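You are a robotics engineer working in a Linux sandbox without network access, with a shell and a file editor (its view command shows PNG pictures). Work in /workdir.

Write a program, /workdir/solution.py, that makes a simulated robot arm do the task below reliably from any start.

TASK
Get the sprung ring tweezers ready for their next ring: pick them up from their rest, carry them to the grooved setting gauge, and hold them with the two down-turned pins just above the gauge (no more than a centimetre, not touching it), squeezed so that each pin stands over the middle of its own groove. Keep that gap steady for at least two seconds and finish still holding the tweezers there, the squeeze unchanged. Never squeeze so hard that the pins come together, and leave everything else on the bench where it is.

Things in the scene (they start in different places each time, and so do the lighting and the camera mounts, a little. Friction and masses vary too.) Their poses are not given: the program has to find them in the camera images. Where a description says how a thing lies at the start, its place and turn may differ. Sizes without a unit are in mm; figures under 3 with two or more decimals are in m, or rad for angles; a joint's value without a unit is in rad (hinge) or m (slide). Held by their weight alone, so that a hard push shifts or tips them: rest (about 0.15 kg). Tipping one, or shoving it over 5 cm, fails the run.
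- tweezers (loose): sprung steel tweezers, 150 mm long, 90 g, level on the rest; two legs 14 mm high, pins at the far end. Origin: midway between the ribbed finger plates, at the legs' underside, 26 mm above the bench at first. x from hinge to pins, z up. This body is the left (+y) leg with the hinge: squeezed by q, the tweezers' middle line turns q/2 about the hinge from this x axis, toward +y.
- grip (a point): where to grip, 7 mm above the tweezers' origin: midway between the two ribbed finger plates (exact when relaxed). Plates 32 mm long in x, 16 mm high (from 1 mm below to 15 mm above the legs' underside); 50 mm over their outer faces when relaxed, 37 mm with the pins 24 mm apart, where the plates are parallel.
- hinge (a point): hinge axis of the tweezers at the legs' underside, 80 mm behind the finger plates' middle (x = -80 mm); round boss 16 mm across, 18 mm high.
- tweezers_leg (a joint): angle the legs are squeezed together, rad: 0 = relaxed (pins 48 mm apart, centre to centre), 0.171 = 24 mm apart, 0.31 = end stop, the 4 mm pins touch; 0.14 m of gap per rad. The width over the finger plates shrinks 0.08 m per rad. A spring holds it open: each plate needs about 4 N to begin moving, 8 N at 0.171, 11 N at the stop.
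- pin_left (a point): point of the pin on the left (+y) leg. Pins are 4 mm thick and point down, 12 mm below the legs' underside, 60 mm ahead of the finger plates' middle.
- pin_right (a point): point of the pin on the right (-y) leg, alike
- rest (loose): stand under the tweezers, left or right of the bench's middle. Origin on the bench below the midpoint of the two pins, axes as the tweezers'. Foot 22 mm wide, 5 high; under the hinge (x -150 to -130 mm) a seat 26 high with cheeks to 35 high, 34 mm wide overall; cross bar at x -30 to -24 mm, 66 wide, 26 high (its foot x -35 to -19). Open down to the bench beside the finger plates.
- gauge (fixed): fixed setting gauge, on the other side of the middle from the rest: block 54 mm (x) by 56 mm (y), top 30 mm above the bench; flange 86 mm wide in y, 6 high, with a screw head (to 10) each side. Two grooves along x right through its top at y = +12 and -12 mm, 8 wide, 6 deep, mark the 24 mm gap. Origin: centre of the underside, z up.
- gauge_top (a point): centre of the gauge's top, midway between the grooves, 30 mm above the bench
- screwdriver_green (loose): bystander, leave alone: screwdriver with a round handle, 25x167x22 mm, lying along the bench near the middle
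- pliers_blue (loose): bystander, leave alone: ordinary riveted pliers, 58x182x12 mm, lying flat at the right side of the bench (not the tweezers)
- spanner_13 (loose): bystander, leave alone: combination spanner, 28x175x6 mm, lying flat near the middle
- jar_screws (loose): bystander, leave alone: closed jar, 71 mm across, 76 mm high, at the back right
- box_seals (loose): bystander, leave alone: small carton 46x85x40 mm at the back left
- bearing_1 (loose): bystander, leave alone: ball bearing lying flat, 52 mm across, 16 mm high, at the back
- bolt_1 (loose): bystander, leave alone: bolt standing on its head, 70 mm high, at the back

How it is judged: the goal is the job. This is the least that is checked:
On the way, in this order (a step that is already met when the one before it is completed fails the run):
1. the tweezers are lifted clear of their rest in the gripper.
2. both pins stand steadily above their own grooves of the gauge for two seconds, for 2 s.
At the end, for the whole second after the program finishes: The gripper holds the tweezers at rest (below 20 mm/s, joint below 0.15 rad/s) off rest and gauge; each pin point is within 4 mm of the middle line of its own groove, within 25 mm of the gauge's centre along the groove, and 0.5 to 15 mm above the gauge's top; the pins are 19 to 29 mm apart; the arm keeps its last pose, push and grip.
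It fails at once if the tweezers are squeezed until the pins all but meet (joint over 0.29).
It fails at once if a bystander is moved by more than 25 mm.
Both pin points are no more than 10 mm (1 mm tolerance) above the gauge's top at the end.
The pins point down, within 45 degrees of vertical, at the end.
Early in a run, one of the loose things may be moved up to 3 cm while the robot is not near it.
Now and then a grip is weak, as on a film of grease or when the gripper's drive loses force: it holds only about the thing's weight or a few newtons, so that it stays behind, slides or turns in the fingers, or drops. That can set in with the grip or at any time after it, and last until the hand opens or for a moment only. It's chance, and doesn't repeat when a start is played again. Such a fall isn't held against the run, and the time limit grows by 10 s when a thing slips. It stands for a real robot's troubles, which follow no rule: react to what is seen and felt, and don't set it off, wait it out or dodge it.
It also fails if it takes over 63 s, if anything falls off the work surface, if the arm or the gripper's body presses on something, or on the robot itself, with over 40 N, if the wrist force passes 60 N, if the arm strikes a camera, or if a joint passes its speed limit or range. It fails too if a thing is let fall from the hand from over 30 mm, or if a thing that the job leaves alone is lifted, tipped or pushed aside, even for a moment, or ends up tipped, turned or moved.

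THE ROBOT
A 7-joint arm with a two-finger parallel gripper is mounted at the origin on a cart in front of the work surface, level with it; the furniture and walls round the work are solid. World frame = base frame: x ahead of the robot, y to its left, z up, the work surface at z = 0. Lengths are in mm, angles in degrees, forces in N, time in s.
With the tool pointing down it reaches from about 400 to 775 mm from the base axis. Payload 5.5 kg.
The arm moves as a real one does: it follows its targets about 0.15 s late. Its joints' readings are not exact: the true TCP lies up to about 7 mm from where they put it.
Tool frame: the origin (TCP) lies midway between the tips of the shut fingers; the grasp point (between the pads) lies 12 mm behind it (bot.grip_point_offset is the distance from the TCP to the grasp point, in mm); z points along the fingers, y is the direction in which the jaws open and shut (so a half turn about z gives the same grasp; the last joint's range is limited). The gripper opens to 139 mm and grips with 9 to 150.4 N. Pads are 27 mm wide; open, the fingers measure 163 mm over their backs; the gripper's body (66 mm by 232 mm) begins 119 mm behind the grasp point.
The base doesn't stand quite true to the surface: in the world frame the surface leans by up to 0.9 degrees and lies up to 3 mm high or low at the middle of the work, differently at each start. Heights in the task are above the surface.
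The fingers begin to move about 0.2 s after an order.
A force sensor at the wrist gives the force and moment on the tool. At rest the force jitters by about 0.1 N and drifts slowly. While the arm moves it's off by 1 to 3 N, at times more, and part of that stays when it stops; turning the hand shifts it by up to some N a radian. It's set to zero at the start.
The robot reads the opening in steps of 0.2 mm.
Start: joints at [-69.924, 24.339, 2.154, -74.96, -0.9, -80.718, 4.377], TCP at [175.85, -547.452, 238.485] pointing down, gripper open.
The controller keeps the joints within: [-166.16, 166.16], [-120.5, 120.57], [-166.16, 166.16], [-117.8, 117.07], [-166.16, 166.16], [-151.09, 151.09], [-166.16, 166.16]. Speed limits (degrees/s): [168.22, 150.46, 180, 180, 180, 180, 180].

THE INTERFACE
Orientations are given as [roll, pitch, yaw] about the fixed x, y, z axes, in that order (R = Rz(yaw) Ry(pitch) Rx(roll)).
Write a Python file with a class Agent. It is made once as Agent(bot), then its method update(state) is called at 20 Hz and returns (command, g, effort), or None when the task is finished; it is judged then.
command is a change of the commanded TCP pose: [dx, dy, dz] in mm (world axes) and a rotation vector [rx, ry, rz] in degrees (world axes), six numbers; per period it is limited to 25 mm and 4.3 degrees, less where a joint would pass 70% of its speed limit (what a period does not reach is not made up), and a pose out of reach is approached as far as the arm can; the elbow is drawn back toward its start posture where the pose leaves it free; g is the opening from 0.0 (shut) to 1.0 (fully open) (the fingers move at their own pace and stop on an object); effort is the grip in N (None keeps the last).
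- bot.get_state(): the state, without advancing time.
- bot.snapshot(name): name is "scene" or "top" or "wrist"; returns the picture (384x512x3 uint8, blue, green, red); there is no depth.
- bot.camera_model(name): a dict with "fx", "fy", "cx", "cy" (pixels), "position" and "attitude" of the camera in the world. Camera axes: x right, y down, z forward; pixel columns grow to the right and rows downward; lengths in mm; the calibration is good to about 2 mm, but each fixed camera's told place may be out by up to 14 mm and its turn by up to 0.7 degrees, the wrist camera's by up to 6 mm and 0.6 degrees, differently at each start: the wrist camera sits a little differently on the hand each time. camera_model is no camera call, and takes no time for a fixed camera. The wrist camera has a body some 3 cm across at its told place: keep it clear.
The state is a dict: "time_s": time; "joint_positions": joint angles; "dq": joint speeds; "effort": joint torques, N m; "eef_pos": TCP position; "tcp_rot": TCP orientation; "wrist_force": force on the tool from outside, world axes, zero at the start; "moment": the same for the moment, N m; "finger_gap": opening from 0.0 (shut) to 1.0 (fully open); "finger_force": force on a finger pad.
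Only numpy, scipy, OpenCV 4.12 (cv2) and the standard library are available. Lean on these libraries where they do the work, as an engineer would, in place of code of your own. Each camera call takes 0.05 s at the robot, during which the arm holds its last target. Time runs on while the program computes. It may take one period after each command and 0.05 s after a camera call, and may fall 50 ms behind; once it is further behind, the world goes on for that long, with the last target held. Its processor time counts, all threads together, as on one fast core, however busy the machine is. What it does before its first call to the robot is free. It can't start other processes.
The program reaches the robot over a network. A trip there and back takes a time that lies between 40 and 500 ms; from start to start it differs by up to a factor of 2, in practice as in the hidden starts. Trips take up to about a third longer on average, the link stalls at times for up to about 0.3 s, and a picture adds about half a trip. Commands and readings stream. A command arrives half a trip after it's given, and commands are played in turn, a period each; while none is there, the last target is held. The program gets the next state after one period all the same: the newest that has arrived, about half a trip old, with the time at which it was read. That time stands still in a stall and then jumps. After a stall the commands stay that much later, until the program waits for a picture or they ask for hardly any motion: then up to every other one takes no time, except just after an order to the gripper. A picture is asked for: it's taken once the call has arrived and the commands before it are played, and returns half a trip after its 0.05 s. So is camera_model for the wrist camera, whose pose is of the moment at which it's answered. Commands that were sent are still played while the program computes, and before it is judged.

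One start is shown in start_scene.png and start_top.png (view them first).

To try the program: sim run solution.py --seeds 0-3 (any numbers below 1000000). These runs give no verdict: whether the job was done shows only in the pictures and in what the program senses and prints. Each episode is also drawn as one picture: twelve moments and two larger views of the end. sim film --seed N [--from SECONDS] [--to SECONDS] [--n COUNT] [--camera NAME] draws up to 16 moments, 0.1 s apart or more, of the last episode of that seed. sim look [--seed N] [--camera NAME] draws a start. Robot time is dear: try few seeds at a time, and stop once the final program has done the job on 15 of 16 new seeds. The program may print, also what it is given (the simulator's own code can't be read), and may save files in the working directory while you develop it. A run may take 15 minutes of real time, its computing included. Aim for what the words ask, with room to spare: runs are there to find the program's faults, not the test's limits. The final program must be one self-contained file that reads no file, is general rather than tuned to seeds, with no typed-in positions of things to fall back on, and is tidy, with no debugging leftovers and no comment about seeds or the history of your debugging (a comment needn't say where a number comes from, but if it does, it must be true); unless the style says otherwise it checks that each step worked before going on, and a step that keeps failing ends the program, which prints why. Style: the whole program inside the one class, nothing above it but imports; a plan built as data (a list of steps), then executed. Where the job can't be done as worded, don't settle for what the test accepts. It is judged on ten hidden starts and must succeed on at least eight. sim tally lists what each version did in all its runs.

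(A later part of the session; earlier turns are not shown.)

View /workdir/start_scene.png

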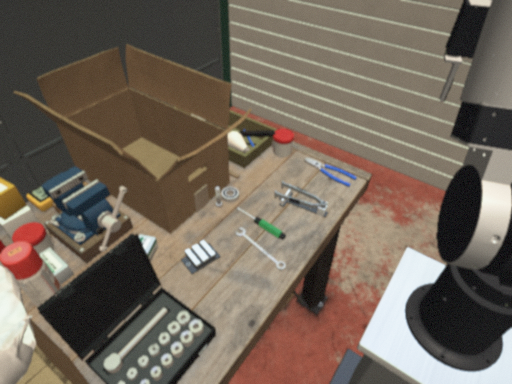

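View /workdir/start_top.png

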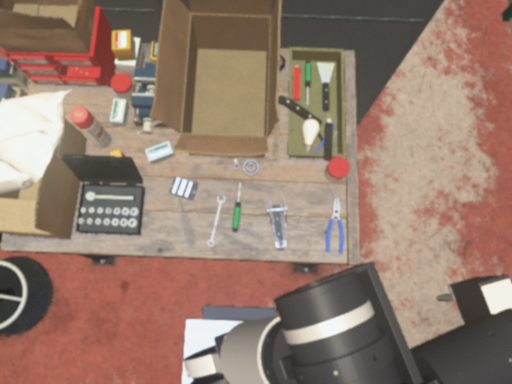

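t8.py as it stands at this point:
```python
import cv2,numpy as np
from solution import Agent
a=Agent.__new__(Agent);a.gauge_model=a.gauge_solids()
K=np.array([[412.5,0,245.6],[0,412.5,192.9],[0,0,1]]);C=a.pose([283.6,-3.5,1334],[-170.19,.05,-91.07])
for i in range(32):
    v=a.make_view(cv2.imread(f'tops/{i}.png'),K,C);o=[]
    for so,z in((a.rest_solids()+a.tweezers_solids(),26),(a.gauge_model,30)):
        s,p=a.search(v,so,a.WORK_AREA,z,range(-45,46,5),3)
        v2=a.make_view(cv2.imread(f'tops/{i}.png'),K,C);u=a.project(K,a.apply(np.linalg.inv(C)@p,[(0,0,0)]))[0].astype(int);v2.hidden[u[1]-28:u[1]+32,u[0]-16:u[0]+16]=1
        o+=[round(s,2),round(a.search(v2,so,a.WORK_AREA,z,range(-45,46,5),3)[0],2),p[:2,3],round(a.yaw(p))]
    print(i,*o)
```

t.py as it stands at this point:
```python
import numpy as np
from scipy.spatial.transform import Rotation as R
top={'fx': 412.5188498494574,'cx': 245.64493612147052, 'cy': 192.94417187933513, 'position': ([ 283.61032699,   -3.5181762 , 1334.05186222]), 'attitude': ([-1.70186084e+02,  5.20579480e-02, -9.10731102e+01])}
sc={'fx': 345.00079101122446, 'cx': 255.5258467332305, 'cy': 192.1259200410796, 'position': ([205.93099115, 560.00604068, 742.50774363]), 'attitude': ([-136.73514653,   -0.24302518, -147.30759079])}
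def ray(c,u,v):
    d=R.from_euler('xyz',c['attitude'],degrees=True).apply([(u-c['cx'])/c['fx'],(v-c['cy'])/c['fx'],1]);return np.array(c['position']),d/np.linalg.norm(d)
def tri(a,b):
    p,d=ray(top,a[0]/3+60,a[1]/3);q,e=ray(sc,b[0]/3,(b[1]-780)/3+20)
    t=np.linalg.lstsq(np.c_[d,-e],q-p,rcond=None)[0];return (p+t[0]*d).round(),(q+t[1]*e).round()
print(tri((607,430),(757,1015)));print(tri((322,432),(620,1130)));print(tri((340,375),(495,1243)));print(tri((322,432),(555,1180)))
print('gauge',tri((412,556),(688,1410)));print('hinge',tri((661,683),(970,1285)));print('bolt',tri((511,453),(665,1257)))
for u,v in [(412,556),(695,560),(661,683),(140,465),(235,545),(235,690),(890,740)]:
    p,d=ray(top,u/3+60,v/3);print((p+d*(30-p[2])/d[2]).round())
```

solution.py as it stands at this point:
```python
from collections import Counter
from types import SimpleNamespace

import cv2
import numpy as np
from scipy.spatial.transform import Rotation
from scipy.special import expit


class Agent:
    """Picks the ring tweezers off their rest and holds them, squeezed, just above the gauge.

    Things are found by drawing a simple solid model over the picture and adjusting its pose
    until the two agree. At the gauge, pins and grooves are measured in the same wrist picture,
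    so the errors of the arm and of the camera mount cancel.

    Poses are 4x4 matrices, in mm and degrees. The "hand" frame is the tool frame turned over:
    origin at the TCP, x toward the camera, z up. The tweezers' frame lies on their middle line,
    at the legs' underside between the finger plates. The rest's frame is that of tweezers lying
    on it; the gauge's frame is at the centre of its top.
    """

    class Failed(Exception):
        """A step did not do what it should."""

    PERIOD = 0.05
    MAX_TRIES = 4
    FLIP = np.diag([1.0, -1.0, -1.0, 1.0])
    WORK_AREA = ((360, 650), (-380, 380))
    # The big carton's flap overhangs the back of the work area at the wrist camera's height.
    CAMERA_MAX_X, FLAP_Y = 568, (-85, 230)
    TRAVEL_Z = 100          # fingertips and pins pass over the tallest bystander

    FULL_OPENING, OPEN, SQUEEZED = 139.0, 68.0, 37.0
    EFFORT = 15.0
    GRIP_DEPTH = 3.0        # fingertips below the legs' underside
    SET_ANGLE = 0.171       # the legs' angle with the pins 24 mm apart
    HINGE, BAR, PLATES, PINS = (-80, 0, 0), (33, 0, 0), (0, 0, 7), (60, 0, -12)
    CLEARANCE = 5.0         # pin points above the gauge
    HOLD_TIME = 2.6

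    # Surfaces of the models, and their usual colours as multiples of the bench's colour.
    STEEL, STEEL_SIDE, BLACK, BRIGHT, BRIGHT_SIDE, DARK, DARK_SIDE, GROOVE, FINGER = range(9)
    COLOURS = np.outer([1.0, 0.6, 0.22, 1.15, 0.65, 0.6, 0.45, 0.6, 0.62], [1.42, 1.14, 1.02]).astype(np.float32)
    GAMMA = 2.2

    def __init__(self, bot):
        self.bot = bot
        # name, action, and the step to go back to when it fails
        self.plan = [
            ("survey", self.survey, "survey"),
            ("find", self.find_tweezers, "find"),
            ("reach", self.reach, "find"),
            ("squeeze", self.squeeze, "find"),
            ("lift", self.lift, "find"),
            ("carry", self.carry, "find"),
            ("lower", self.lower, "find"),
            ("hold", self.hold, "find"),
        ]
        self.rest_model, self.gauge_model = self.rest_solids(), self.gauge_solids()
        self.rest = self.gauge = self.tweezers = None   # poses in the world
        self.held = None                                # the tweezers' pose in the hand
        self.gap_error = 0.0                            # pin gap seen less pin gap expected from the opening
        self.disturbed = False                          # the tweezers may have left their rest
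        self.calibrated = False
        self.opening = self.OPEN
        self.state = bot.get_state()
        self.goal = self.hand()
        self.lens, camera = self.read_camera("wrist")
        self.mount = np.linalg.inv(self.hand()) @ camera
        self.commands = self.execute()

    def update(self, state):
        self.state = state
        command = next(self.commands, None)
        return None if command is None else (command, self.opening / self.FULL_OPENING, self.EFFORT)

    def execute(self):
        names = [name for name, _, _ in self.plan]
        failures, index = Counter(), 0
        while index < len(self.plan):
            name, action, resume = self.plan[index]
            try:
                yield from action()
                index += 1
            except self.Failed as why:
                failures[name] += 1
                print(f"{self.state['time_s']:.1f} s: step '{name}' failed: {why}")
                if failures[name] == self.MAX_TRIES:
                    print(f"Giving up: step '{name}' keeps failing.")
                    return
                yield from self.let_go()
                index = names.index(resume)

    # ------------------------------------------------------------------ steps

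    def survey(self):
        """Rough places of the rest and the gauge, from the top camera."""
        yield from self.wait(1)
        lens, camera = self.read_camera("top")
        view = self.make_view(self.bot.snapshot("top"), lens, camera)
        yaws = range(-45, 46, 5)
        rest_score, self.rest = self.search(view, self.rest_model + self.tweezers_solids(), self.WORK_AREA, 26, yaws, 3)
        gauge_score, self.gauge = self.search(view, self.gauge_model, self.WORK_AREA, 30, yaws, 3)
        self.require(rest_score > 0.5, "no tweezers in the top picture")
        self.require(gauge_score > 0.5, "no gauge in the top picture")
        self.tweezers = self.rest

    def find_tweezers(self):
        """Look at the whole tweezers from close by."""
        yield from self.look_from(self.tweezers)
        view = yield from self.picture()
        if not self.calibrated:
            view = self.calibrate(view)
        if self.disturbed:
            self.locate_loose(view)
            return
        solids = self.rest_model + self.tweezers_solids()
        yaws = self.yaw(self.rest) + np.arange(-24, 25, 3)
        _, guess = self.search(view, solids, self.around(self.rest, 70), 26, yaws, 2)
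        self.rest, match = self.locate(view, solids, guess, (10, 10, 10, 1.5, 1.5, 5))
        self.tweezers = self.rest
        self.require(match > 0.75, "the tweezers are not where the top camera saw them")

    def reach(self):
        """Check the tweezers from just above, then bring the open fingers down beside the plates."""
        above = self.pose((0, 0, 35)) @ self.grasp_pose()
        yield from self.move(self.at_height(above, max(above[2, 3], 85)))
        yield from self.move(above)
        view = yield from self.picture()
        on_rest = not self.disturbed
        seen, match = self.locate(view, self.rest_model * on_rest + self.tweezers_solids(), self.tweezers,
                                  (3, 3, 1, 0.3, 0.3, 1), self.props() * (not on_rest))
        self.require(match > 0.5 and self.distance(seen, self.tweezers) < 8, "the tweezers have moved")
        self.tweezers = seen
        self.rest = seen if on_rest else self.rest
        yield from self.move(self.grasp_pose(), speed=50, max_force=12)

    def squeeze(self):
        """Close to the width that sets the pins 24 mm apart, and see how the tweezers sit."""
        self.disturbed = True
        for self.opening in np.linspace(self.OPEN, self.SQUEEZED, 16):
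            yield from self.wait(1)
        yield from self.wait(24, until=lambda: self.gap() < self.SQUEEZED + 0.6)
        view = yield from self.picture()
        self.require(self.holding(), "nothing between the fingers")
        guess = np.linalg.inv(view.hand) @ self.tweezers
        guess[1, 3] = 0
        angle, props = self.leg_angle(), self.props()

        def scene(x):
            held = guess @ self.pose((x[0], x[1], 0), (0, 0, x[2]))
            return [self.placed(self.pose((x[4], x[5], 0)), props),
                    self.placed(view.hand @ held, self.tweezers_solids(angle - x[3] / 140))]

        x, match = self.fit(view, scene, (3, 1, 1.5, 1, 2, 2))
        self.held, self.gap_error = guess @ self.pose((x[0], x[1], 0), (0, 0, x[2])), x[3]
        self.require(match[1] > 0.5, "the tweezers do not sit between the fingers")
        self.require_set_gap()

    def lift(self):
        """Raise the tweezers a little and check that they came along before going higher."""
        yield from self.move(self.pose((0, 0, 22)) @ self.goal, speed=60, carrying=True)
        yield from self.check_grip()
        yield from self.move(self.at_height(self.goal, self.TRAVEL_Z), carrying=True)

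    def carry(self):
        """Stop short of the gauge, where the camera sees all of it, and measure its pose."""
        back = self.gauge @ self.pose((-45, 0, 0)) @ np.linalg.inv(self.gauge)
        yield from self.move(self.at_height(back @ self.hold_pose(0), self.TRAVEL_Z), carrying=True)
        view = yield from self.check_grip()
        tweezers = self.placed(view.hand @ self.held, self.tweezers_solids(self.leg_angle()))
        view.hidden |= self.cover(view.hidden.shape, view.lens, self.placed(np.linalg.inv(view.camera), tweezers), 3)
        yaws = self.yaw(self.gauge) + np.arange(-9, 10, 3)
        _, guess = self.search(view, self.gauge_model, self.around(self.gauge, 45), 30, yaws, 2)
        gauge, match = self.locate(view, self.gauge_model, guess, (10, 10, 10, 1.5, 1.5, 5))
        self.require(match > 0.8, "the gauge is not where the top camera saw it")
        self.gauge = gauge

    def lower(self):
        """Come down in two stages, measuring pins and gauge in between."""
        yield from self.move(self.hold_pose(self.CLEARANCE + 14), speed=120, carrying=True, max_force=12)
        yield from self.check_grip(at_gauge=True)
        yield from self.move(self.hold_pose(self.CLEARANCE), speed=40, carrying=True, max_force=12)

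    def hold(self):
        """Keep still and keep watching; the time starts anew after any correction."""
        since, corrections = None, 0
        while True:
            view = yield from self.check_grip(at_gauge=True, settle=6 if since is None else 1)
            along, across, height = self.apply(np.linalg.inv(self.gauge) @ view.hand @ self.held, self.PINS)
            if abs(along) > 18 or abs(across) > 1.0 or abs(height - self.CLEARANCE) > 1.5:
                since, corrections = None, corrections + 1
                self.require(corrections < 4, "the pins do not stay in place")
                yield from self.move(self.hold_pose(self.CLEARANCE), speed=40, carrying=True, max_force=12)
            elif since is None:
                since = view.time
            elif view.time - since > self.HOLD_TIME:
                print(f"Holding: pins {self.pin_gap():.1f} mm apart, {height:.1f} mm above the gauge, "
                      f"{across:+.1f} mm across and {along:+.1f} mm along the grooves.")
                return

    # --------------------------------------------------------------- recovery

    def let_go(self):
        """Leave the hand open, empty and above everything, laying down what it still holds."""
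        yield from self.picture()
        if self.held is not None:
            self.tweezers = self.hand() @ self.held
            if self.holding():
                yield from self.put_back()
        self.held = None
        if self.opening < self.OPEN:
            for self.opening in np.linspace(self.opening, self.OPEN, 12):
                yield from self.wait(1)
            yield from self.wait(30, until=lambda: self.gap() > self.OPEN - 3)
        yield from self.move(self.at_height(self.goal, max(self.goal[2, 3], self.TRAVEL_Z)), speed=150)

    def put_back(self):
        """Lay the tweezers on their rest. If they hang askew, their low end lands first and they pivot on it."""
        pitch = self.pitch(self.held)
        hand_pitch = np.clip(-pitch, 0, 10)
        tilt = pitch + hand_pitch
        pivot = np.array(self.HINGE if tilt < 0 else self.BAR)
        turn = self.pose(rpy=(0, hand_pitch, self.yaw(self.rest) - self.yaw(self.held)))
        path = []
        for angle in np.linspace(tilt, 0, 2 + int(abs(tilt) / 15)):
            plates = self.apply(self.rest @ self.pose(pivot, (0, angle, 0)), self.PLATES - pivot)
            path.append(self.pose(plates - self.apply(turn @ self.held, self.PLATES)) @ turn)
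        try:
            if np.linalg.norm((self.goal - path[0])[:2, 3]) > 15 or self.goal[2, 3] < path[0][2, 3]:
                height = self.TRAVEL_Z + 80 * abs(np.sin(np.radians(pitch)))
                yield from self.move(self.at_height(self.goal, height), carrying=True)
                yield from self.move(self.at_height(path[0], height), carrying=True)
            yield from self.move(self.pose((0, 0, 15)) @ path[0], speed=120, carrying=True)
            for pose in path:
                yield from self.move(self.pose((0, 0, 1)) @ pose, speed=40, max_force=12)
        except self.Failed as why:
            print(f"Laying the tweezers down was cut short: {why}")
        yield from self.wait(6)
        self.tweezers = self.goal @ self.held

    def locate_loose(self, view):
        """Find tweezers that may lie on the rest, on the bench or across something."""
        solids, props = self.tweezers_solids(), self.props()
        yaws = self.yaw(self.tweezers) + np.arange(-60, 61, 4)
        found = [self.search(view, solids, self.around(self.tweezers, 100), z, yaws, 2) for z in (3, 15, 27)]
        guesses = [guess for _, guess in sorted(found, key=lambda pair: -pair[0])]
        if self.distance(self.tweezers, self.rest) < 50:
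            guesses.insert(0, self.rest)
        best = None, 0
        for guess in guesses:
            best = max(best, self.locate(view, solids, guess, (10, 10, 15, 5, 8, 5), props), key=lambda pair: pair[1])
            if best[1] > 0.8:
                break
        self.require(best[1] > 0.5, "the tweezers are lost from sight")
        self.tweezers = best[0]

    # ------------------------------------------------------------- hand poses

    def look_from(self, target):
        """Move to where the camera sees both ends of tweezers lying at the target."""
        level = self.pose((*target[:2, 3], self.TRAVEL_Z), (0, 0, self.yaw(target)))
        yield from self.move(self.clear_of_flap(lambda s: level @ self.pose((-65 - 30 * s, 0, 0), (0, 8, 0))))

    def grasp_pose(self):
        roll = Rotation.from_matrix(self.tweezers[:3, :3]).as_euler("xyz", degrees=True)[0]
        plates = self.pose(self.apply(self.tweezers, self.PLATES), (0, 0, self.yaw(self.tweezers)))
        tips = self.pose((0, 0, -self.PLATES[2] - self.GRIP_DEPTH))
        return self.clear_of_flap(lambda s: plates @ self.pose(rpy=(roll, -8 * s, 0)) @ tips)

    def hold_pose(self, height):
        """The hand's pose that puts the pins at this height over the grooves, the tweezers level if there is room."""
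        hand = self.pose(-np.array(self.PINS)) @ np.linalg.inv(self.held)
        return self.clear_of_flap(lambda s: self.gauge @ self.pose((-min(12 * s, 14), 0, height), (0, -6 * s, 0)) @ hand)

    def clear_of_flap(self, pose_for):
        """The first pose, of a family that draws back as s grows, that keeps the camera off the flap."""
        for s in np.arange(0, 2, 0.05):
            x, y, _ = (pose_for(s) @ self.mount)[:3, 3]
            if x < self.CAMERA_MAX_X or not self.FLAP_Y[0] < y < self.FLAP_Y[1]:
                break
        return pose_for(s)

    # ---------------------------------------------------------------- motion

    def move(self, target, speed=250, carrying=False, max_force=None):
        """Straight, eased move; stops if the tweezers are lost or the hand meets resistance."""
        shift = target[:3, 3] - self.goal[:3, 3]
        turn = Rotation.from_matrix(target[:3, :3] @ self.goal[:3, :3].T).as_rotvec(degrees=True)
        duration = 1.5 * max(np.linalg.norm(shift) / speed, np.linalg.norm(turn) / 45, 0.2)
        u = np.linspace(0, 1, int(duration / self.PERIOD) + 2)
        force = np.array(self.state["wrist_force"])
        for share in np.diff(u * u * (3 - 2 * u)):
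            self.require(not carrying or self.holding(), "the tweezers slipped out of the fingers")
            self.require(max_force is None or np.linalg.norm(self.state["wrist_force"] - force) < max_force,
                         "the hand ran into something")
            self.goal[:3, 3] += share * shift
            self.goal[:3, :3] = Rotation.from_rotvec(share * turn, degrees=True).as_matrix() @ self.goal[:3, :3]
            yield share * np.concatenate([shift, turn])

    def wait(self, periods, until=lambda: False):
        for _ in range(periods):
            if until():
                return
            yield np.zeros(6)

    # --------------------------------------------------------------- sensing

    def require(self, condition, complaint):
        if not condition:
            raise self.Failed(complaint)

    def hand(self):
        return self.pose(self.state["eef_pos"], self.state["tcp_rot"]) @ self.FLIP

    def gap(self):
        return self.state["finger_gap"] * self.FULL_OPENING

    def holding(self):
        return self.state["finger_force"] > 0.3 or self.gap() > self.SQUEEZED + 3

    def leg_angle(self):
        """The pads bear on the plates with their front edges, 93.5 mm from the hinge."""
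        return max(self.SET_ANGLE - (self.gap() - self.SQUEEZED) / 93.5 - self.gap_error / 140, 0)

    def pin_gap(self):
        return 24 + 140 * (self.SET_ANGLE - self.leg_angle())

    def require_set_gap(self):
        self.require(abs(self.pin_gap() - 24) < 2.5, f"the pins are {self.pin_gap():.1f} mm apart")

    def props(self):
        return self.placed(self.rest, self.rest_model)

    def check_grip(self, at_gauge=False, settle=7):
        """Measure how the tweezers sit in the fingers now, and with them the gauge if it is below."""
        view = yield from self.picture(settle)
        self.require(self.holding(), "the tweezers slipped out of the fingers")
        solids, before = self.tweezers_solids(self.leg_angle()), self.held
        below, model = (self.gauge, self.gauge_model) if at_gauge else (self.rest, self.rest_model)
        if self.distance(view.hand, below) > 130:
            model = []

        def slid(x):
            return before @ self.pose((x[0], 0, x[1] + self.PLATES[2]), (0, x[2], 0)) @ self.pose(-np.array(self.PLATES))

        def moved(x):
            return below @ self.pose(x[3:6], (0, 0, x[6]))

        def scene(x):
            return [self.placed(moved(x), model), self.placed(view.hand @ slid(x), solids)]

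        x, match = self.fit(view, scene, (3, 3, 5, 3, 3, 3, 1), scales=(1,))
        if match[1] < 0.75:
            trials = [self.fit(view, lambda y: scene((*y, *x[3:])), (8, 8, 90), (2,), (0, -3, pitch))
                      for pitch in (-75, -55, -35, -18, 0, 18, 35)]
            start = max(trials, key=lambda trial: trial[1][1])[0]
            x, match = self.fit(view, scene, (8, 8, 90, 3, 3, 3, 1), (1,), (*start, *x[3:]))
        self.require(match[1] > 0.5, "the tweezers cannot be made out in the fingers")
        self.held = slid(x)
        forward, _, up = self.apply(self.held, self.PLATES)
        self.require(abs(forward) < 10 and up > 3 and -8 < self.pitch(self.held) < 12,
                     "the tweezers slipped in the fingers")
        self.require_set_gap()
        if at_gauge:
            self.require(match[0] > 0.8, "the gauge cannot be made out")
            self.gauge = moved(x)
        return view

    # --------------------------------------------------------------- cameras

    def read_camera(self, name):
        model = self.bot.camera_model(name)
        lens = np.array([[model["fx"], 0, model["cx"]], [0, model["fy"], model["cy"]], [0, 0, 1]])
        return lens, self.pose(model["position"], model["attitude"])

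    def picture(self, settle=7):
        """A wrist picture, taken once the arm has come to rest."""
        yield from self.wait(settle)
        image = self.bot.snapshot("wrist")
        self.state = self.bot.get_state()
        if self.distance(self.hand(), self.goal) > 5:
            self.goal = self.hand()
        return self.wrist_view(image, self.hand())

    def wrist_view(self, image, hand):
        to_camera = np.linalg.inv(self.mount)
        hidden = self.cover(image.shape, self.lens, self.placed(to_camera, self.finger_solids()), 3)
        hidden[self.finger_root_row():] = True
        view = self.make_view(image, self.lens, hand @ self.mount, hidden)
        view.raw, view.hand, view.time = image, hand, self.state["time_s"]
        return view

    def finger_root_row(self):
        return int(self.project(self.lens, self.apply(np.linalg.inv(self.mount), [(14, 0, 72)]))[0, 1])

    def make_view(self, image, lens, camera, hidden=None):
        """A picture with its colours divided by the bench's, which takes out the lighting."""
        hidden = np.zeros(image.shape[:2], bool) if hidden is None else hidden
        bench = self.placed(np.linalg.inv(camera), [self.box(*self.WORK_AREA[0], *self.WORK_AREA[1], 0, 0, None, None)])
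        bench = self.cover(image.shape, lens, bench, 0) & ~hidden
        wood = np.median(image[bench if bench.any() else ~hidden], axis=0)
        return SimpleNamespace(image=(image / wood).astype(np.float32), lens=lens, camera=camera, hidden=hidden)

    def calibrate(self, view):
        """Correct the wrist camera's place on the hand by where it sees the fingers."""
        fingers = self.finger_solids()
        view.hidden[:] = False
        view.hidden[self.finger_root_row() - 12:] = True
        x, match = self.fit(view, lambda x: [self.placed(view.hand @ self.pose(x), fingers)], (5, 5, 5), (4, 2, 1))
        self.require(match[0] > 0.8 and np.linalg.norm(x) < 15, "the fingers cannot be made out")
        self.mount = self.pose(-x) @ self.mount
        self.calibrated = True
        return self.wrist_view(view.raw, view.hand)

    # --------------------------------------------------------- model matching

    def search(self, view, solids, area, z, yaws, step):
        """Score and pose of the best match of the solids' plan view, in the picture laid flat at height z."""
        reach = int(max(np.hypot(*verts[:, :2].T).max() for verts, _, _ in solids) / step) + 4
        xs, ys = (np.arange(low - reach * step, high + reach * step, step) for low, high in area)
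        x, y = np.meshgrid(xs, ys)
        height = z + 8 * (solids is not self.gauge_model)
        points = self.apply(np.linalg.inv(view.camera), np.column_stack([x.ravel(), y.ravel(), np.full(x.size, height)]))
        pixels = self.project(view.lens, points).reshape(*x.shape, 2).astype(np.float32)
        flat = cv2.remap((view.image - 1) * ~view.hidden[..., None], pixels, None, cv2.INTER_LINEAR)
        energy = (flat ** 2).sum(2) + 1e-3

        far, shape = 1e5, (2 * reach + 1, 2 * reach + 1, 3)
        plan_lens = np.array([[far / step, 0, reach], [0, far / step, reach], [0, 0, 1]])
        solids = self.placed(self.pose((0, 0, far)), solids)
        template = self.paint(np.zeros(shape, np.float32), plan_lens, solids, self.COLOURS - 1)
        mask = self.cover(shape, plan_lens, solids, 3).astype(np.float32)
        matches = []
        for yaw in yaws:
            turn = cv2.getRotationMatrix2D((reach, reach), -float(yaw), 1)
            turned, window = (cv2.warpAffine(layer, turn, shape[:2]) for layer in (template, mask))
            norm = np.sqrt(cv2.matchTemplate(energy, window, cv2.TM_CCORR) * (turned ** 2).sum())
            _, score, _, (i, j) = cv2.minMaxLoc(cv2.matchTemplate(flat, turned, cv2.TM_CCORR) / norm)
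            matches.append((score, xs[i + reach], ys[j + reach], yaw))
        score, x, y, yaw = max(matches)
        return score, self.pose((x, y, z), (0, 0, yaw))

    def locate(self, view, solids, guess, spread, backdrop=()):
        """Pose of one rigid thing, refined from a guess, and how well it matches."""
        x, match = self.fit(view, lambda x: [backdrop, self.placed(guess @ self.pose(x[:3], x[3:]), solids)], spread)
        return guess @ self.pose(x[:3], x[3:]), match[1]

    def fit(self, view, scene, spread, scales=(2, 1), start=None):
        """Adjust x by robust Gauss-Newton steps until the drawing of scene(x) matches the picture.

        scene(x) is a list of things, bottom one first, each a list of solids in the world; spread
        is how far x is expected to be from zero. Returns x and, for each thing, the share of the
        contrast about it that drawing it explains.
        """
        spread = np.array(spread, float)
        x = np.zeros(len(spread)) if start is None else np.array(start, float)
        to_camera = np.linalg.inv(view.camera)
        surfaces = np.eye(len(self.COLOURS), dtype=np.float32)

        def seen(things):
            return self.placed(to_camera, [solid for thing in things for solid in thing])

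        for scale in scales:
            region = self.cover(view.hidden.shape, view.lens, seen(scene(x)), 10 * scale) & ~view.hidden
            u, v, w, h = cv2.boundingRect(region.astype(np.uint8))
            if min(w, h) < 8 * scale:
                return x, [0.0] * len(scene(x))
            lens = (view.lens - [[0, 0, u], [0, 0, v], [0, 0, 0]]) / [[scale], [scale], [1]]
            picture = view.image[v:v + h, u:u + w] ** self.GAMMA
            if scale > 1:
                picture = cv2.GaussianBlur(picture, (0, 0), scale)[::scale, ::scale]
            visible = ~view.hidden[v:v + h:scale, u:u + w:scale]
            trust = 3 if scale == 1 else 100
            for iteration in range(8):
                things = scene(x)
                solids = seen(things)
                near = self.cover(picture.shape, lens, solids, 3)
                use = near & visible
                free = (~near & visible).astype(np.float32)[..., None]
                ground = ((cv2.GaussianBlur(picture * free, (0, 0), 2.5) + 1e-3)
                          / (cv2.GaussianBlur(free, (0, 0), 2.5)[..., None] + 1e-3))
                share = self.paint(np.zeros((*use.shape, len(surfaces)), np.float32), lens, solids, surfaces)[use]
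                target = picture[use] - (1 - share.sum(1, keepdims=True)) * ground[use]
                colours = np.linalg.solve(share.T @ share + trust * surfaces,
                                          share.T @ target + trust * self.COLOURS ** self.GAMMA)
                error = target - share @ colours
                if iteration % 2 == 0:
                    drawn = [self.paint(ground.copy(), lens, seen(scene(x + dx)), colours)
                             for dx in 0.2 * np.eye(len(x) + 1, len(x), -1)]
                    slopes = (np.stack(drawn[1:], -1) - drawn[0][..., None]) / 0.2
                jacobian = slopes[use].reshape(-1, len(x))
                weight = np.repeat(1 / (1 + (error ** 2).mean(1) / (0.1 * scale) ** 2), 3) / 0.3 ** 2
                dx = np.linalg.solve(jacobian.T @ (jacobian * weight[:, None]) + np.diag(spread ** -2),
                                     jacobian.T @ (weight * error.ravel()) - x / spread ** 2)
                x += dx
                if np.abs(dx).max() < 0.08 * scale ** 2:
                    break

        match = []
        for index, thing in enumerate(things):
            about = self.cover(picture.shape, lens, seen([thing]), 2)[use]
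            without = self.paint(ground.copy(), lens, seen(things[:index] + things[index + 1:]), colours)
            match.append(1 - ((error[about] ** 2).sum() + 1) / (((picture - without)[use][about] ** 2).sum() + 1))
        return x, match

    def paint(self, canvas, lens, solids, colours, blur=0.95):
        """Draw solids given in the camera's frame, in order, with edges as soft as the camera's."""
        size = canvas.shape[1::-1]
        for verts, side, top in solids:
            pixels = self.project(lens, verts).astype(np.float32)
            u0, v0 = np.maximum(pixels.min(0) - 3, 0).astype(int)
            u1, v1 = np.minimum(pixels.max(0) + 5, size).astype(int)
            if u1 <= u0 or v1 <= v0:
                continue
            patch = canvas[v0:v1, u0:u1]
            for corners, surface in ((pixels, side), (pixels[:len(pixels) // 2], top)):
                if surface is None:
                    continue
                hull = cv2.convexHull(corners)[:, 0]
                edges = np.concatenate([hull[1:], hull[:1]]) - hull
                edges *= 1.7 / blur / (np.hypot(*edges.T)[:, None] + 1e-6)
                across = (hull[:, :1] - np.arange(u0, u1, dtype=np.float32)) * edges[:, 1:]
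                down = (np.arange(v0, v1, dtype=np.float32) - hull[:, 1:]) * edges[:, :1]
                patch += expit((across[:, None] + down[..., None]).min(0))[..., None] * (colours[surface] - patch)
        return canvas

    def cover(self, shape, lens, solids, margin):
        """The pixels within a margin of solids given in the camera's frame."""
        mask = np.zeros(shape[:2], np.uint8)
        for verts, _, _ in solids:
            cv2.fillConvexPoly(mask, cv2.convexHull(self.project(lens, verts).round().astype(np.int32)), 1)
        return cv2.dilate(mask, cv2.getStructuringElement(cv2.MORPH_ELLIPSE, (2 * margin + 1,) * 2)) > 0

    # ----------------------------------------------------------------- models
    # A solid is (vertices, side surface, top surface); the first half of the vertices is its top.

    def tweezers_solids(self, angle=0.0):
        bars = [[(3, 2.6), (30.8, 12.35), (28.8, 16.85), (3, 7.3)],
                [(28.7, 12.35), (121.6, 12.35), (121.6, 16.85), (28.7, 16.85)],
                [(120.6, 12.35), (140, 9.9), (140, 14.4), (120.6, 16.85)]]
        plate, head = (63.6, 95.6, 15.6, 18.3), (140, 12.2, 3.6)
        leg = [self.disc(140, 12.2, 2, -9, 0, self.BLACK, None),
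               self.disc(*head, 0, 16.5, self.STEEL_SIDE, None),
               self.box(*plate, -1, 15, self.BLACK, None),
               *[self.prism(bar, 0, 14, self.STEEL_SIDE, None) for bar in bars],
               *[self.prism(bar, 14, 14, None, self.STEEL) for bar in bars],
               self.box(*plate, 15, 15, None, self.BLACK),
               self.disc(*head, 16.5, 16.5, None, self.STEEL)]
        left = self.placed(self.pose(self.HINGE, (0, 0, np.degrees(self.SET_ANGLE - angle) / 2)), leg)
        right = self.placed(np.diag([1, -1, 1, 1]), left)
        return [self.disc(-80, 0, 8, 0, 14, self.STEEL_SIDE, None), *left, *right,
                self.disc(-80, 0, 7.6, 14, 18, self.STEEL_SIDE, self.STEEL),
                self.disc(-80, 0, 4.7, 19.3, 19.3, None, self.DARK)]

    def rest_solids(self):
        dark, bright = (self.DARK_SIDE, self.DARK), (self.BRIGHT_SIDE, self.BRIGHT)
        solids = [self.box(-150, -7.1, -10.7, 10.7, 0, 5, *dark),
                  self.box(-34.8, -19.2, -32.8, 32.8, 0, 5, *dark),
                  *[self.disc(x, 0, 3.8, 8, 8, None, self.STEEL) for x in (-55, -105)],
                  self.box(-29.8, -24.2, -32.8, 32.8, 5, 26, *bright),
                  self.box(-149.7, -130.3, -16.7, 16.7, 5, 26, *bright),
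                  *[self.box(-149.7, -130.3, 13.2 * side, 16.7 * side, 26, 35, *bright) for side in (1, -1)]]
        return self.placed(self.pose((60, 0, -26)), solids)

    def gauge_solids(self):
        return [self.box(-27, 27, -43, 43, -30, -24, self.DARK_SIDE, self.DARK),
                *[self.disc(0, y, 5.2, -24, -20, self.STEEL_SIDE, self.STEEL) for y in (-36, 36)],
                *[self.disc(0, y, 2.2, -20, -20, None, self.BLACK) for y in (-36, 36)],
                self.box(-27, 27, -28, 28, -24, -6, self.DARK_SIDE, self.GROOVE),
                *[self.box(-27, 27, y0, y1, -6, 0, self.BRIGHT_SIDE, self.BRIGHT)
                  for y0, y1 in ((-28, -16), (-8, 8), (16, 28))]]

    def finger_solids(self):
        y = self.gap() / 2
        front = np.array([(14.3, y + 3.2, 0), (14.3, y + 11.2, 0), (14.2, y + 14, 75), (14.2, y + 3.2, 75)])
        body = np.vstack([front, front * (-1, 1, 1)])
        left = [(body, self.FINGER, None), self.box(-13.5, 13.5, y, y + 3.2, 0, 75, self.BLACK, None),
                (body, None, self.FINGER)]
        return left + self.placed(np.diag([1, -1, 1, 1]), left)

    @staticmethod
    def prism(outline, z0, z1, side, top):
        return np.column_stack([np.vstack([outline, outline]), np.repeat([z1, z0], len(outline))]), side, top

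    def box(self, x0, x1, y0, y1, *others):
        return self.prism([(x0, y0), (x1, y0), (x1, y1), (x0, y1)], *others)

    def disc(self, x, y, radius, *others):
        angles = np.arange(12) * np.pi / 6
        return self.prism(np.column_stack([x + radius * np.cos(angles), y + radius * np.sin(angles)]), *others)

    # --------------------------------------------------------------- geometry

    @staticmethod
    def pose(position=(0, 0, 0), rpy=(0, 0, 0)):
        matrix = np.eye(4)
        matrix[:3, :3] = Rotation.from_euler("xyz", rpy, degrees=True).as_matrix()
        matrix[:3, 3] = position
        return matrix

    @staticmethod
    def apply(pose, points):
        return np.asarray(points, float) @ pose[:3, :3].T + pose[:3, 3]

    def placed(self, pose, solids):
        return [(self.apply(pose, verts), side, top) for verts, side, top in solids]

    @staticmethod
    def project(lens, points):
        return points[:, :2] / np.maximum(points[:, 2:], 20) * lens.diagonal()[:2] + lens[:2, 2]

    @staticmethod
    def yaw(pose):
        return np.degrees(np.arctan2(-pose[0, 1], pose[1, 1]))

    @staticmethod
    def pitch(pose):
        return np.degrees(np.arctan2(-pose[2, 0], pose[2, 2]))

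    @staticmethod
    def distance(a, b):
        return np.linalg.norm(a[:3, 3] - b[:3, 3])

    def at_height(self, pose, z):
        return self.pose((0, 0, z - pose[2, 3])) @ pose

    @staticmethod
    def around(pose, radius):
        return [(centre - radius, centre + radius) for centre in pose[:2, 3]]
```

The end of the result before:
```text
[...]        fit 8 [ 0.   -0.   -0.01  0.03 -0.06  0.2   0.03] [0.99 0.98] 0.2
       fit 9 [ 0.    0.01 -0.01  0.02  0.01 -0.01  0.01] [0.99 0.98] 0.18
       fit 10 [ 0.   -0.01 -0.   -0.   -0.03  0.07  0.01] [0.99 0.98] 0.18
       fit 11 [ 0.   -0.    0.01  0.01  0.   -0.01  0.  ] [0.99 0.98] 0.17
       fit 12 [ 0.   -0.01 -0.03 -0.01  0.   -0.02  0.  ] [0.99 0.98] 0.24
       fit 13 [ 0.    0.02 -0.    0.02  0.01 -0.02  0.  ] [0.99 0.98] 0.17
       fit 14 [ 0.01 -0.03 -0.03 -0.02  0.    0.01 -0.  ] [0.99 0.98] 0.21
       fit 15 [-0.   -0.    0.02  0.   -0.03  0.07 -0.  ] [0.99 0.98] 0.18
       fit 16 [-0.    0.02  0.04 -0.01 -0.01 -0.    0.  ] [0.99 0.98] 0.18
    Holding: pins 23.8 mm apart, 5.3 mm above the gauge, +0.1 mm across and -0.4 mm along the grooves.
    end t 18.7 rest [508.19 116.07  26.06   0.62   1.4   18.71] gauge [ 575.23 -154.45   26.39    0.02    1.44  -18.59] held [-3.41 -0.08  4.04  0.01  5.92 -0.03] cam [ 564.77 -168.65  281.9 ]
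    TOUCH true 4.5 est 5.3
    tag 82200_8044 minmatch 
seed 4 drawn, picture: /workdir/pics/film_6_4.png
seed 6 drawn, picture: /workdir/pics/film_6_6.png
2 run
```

```bash
cd /workdir; cat > t8.py <<'E'
import cv2,numpy as np
from solution import Agent
np.set_printoptions(precision=2,suppress=True)
a=Agent.__new__(Agent);a.gauge_model=a.gauge_solids()
K=np.array([[412.5,0,245.6],[0,412.5,192.9],[0,0,1]]);C=a.pose([283.6,-3.5,1334],[-170.19,.05,-91.07])
so=a.rest_solids()+a.tweezers_solids()
for i in range(32):
    v=a.make_view(cv2.imread(f'tops/{i}.png'),K,C);o=[]
    for k in range(3):
        s,p=a.search(v,so,a.WORK_AREA,26,range(-45,46,5),3)
        v0=a.make_view(cv2.imread(f'tops/{i}.png'),K,C)
        x,m=a.fit(v0,lambda x:[a.placed(p@a.pose((x[0],x[1],0),(0,0,x[2])),so)],(5,5,3),(1,))
        v.hidden|=a.cover(v.hidden.shape,K,a.placed(np.linalg.inv(C)@p,so),3)
        o+=[round(s,2),round(m[0],2),p[:2,3]]
    print(i,*o)
E
OMP_NUM_THREADS=1 python3 t8.py
```

View /workdir/pics/film_6_4.png

```text
0 0.72 0.84 [471. 109.] 0.58 0.5 [570. 364.] 0.56 0.37 [501. 322.]
1 0.79 0.86 [ 468. -134.] 0.56 0.18 [579. 379.] 0.57 0.4 [510. 361.]
2 0.75 0.79 [441. 205.] 0.58 0.43 [576. 379.] 0.58 0.34 [513. 328.]
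3 0.79 0.8 [ 477. -227.] 0.58 0.5 [579. 373.] 0.54 0.41 [513. 325.]
4 0.74 0.83 [462. -92.] 0.57 0.24 [522. 379.] 0.56 0.31 [468. 340.]
5 0.76 0.73 [ 453. -251.] 0.57 0.41 [561. 376.] 0.53 0.36 [495. 328.]
6 0.72 0.82 [498. 121.] 0.57 0.5 [597. 379.] 0.55 0.39 [531. 337.]
7 0.76 0.84 [ 462. -167.] 0.53 -0.01 [558. 379.] 0.52 0.38 [501. 361.]
8 0.67 0.82 [ 477. -170.] 0.56 0.42 [534. 379.] 0.55 0.58 [450.   7.]
9 0.73 0.77 [ 414. -236.] 0.58 0.44 [615. 364.] 0.57 0.41 [540. 316.]
10 0.75 0.77 [492. 250.] 0.55 0.52 [519. 379.] 0.56 0.45 [465. 346.]
11 0.68 0.85 [453. -74.] 0.57 0.5 [567. 376.] 0.56 0.43 [501. 334.]
12 0.64 0.79 [447. 268.] 0.57 0.39 [585. 379.] 0.56 0.37 [516. 337.]
13 0.66 0.88 [ 450. -101.] 0.57 0.44 [588. 376.] 0.54 0.38 [522. 325.]
14 0.8 0.84 [486. -56.] 0.57 0.49 [564. 379.] 0.5 0.65 [435.  16.]
15 0.67 0.83 [441. 199.] 0.57 0.4 [606. 379.] 0.57 0.42 [531. 331.]
16 0.75 0.8 [ 459. -221.] 0.57 0.47 [594. 364.] 0.55 0.4 [528. 322.]
17 0.78 0.85 [513. 133.] 0.56 0.45 [585. 379.] 0.48 0.38 [519. 334.]
18 0.71 0.77 [ 444. -164.] 0.58 0.48 [600. 361.] 0.56 0.42 [531. 319.]
19 0.68 0.79 [447. -98.] 0.56 0.47 [570. 379.] 0.56 0.4 [507. 334.]
20 0.72 0.75 [ 450. -233.] 0.56 0.6 [561. 379.] 0.58 0.33 [495. 364.]
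21 0.75 0.8 [477. 154.] 0.57 0.37 [555. 373.] 0.56 0.28 [486. 355.]
22 0.65 0.77 [ 456. -224.] 0.57 0.45 [573. 370.] 0.52 0.52 [ 648. -290.]
23 0.69 0.77 [456. 262.] 0.56 0.3 [534. 373.] 0.54 0.48 [471. 127.]
24 0.7 0.83 [480. 187.] 0.58 0.37 [594. 373.] 0.54 0.37 [522. 322.]
25 0.72 0.71 [480. 154.] 0.55 0.59 [540. 376.] 0.55 0.41 [477. 352.]
26 0.75 0.76 [510. 175.] 0.58 0.41 [591. 379.] 0.56 0.34 [522. 337.]
27 0.7 0.78 [ 480. -113.] 0.55 0.61 [597. 379.] 0.53 0.59 [459.  -2.]
28 0.72 0.81 [504. 211.] 0.56 0.24 [525. 379.] 0.54 0.39 [471. 349.]
29 0.62 0.84 [ 408. -119.] 0.57 0.42 [567. 379.] 0.57 0.41 [501. 331.]
30 0.71 0.82 [483.  94.] 0.57 0.48 [594. 367.] 0.56 0.46 [528. 325.]
31 0.69 0.76 [ 435. -206.] 0.56 0.62 [552. 379.] 0.53 0.56 [450.  22.]
```

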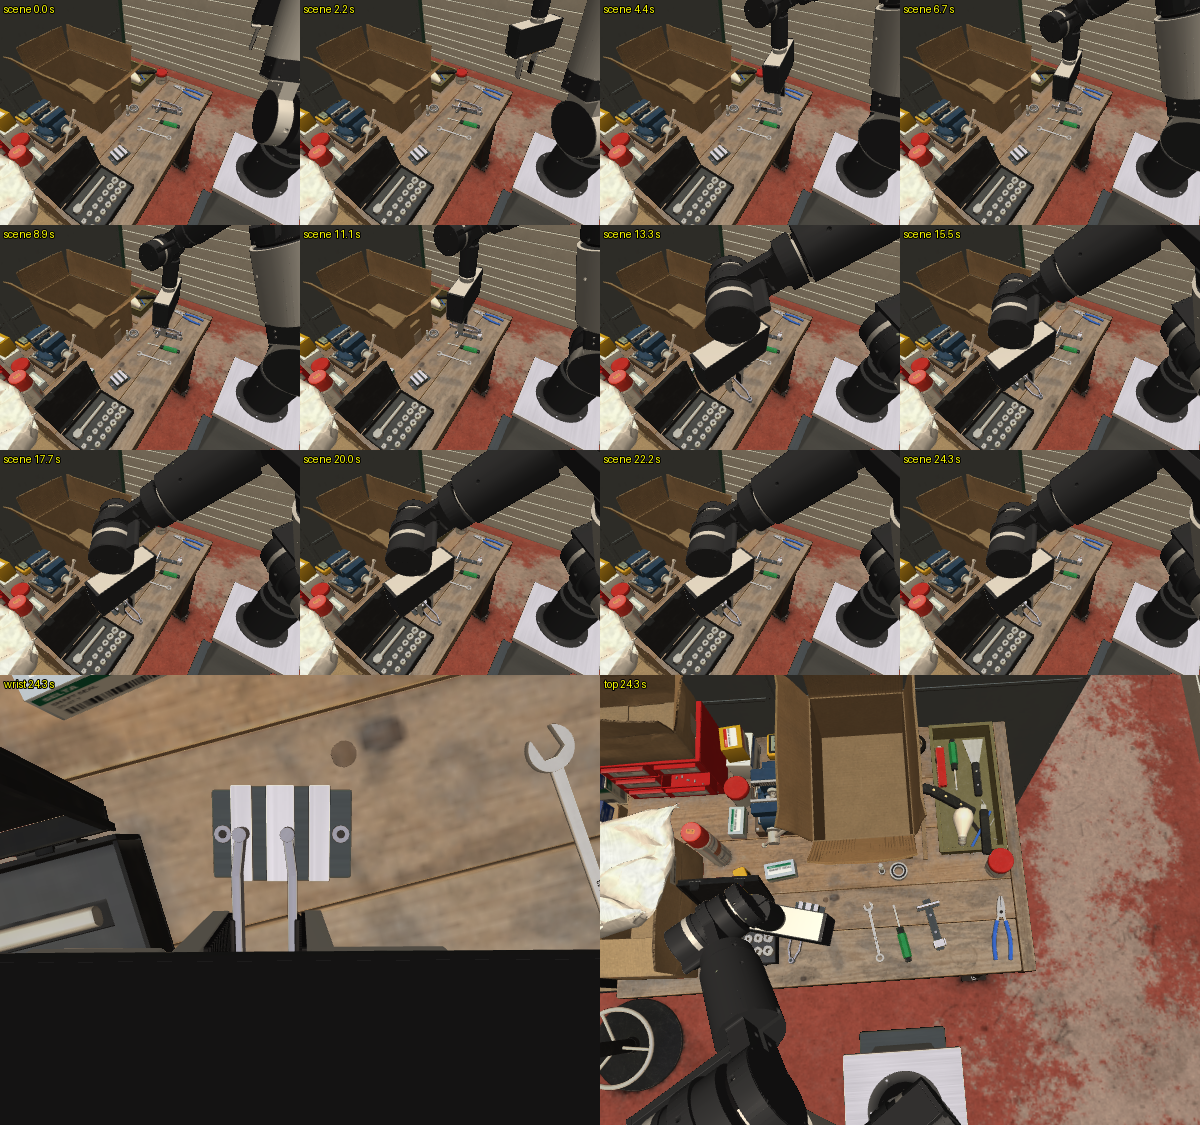

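```bash
cd /workdir; cat >> t.py <<'E'
print('lid',tri((190,465),(440,1415)),tri((190,465),(450,1415)),tri((232,540),(520,1555)))
E
python3 t.py | tail -1
python3 - <<'E'
s=open('solution.py').read()
s=s.replace("""        energy = (flat ** 2).sum(2) + 1e-3
""","""        grey, energy = flat.mean(2), (flat ** 2).sum(2) + 1e-3
""")
s=s.replace("""            norm = np.sqrt(cv2.matchTemplate(energy, window, cv2.TM_CCORR) * (turned ** 2).sum())
            _, score, _, (i, j) = cv2.minMaxLoc(cv2.matchTemplate(flat, turned, cv2.TM_CCORR) / norm)
""","""            turned -= window[..., None] * turned.sum() / (3 * window.sum())
            total, squares = (cv2.matchTemplate(layer, window, cv2.TM_CCORR) for layer in (grey, energy))
            norm = np.sqrt((squares - 3 * total ** 2 / window.sum()) * (turned ** 2).sum())
            _, score, _, (i, j) = cv2.minMaxLoc(cv2.matchTemplate(flat, turned, cv2.TM_CCORR) / norm)
""").replace("((360, 650), (-380, 380))","((360, 630), (-340, 320))")
open('solution.py','w').write(s)
E
OMP_NUM_THREADS=1 python3 t8.py
```

```text
lid (array([593., 336., 208.]), array([594., 337., 209.])) (array([593., 335., 210.]), array([589., 333., 209.])) (array([551., 333.,  64.]), array([558., 337.,  66.]))
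0 0.78 0.84 [471. 110.] 0.43 0.31 [ 405. -277.] 0.39 0.12 [561. -19.]
1 0.83 0.86 [ 468. -133.] 0.46 0.66 [468. -22.] 0.42 0.37 [ 468. -295.]
2 0.73 0.79 [441. 206.] 0.43 0.17 [417. 188.] 0.41 0.53 [ 426. -262.]
3 0.8 0.8 [ 477. -226.] 0.48 0.52 [ 468. -115.] 0.42 0.16 [492.  17.]
4 0.82 0.84 [462. -94.] 0.42 0.45 [ 408. -256.] 0.39 0.42 [432. 107.]
5 0.75 0.73 [ 453. -250.] 0.44 0.56 [459. -13.] 0.39 0.45 [ 450. -151.]
6 0.77 0.83 [498. 122.] 0.41 0.33 [477.  26.] 0.37 0.29 [ 450. -280.]
7 0.77 0.85 [ 462. -166.] 0.4 0.53 [426. 200.] 0.38 0.08 [471.  68.]
8 0.77 0.82 [ 477. -169.] 0.48 0.59 [450.   5.] 0.39 -0.18 [447.  80.]
9 0.75 0.77 [ 414. -235.] 0.38 0.39 [ 432. -298.] 0.38 0.08 [498.  74.]
10 0.74 0.76 [492. 248.] 0.48 0.52 [459.  38.] 0.43 0.33 [ 477. -283.]
11 0.8 0.86 [453. -73.] 0.45 0.53 [ 432. -145.] 0.42 0.4 [ 417. -304.]
12 0.72 0.8 [447. 269.] 0.39 0.61 [432.  29.] 0.38 0.48 [ 435. -259.]
13 0.78 0.88 [ 450. -103.] 0.4 0.39 [ 459. -199.] 0.37 0.65 [429. -16.]
14 0.81 0.84 [486. -55.] 0.45 0.31 [ 426. -274.] 0.45 0.13 [558. 212.]
15 0.72 0.84 [441. 200.] 0.43 0.51 [462. -61.] 0.43 0.44 [ 396. -271.]
16 0.76 0.81 [ 459. -223.] 0.46 0.59 [468. -25.] 0.42 0.29 [477.  65.]
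17 0.77 0.85 [513. 131.] 0.44 0.22 [426. 173.] 0.42 0.1 [ 459. -271.]
18 0.79 0.77 [ 444. -166.] 0.46 0.73 [450. -19.] 0.39 0.07 [483.  74.]
19 0.79 0.78 [444. -97.] 0.4 0.44 [ 444. -277.] 0.39 0.15 [564.   5.]
20 0.75 0.75 [ 450. -232.] 0.49 0.53 [453. -40.] 0.42 0.13 [477.  53.]
21 0.74 0.8 [477. 155.] 0.4 0.64 [450.  86.] 0.4 0.5 [423. -22.]
22 0.72 0.77 [ 453. -226.] 0.39 0.31 [ 426. -283.] 0.38 0.09 [471. 140.]
23 0.75 0.76 [456. 260.] 0.47 0.5 [471. 128.] 0.43 0.38 [ 468. -235.]
24 0.74 0.83 [480. 188.] 0.44 0.6 [462. -43.] 0.44 0.26 [ 426. -268.]
25 0.71 0.72 [480. 155.] 0.37 0.39 [ 480. -271.] 0.36 0.49 [462.  68.]
26 0.76 0.77 [510. 176.] 0.45 0.66 [ 426. -106.] 0.43 0.37 [ 405. -226.]
27 0.76 0.78 [ 480. -115.] 0.45 0.61 [459.  -1.] 0.44 0.37 [ 447. -232.]
28 0.73 0.81 [504. 212.] 0.47 0.56 [456. -37.] 0.44 0.41 [ 432. -253.]
29 0.8 0.84 [ 408. -121.] 0.44 0.44 [426.  -1.] 0.44 0.53 [447.  74.]
30 0.76 0.82 [483.  95.] 0.48 0.65 [462. -28.] 0.43 0.22 [ 444. -265.]
31 0.72 0.77 [ 435. -205.] 0.42 0.57 [450.  20.] 0.38 0.22 [456.  71.]
```

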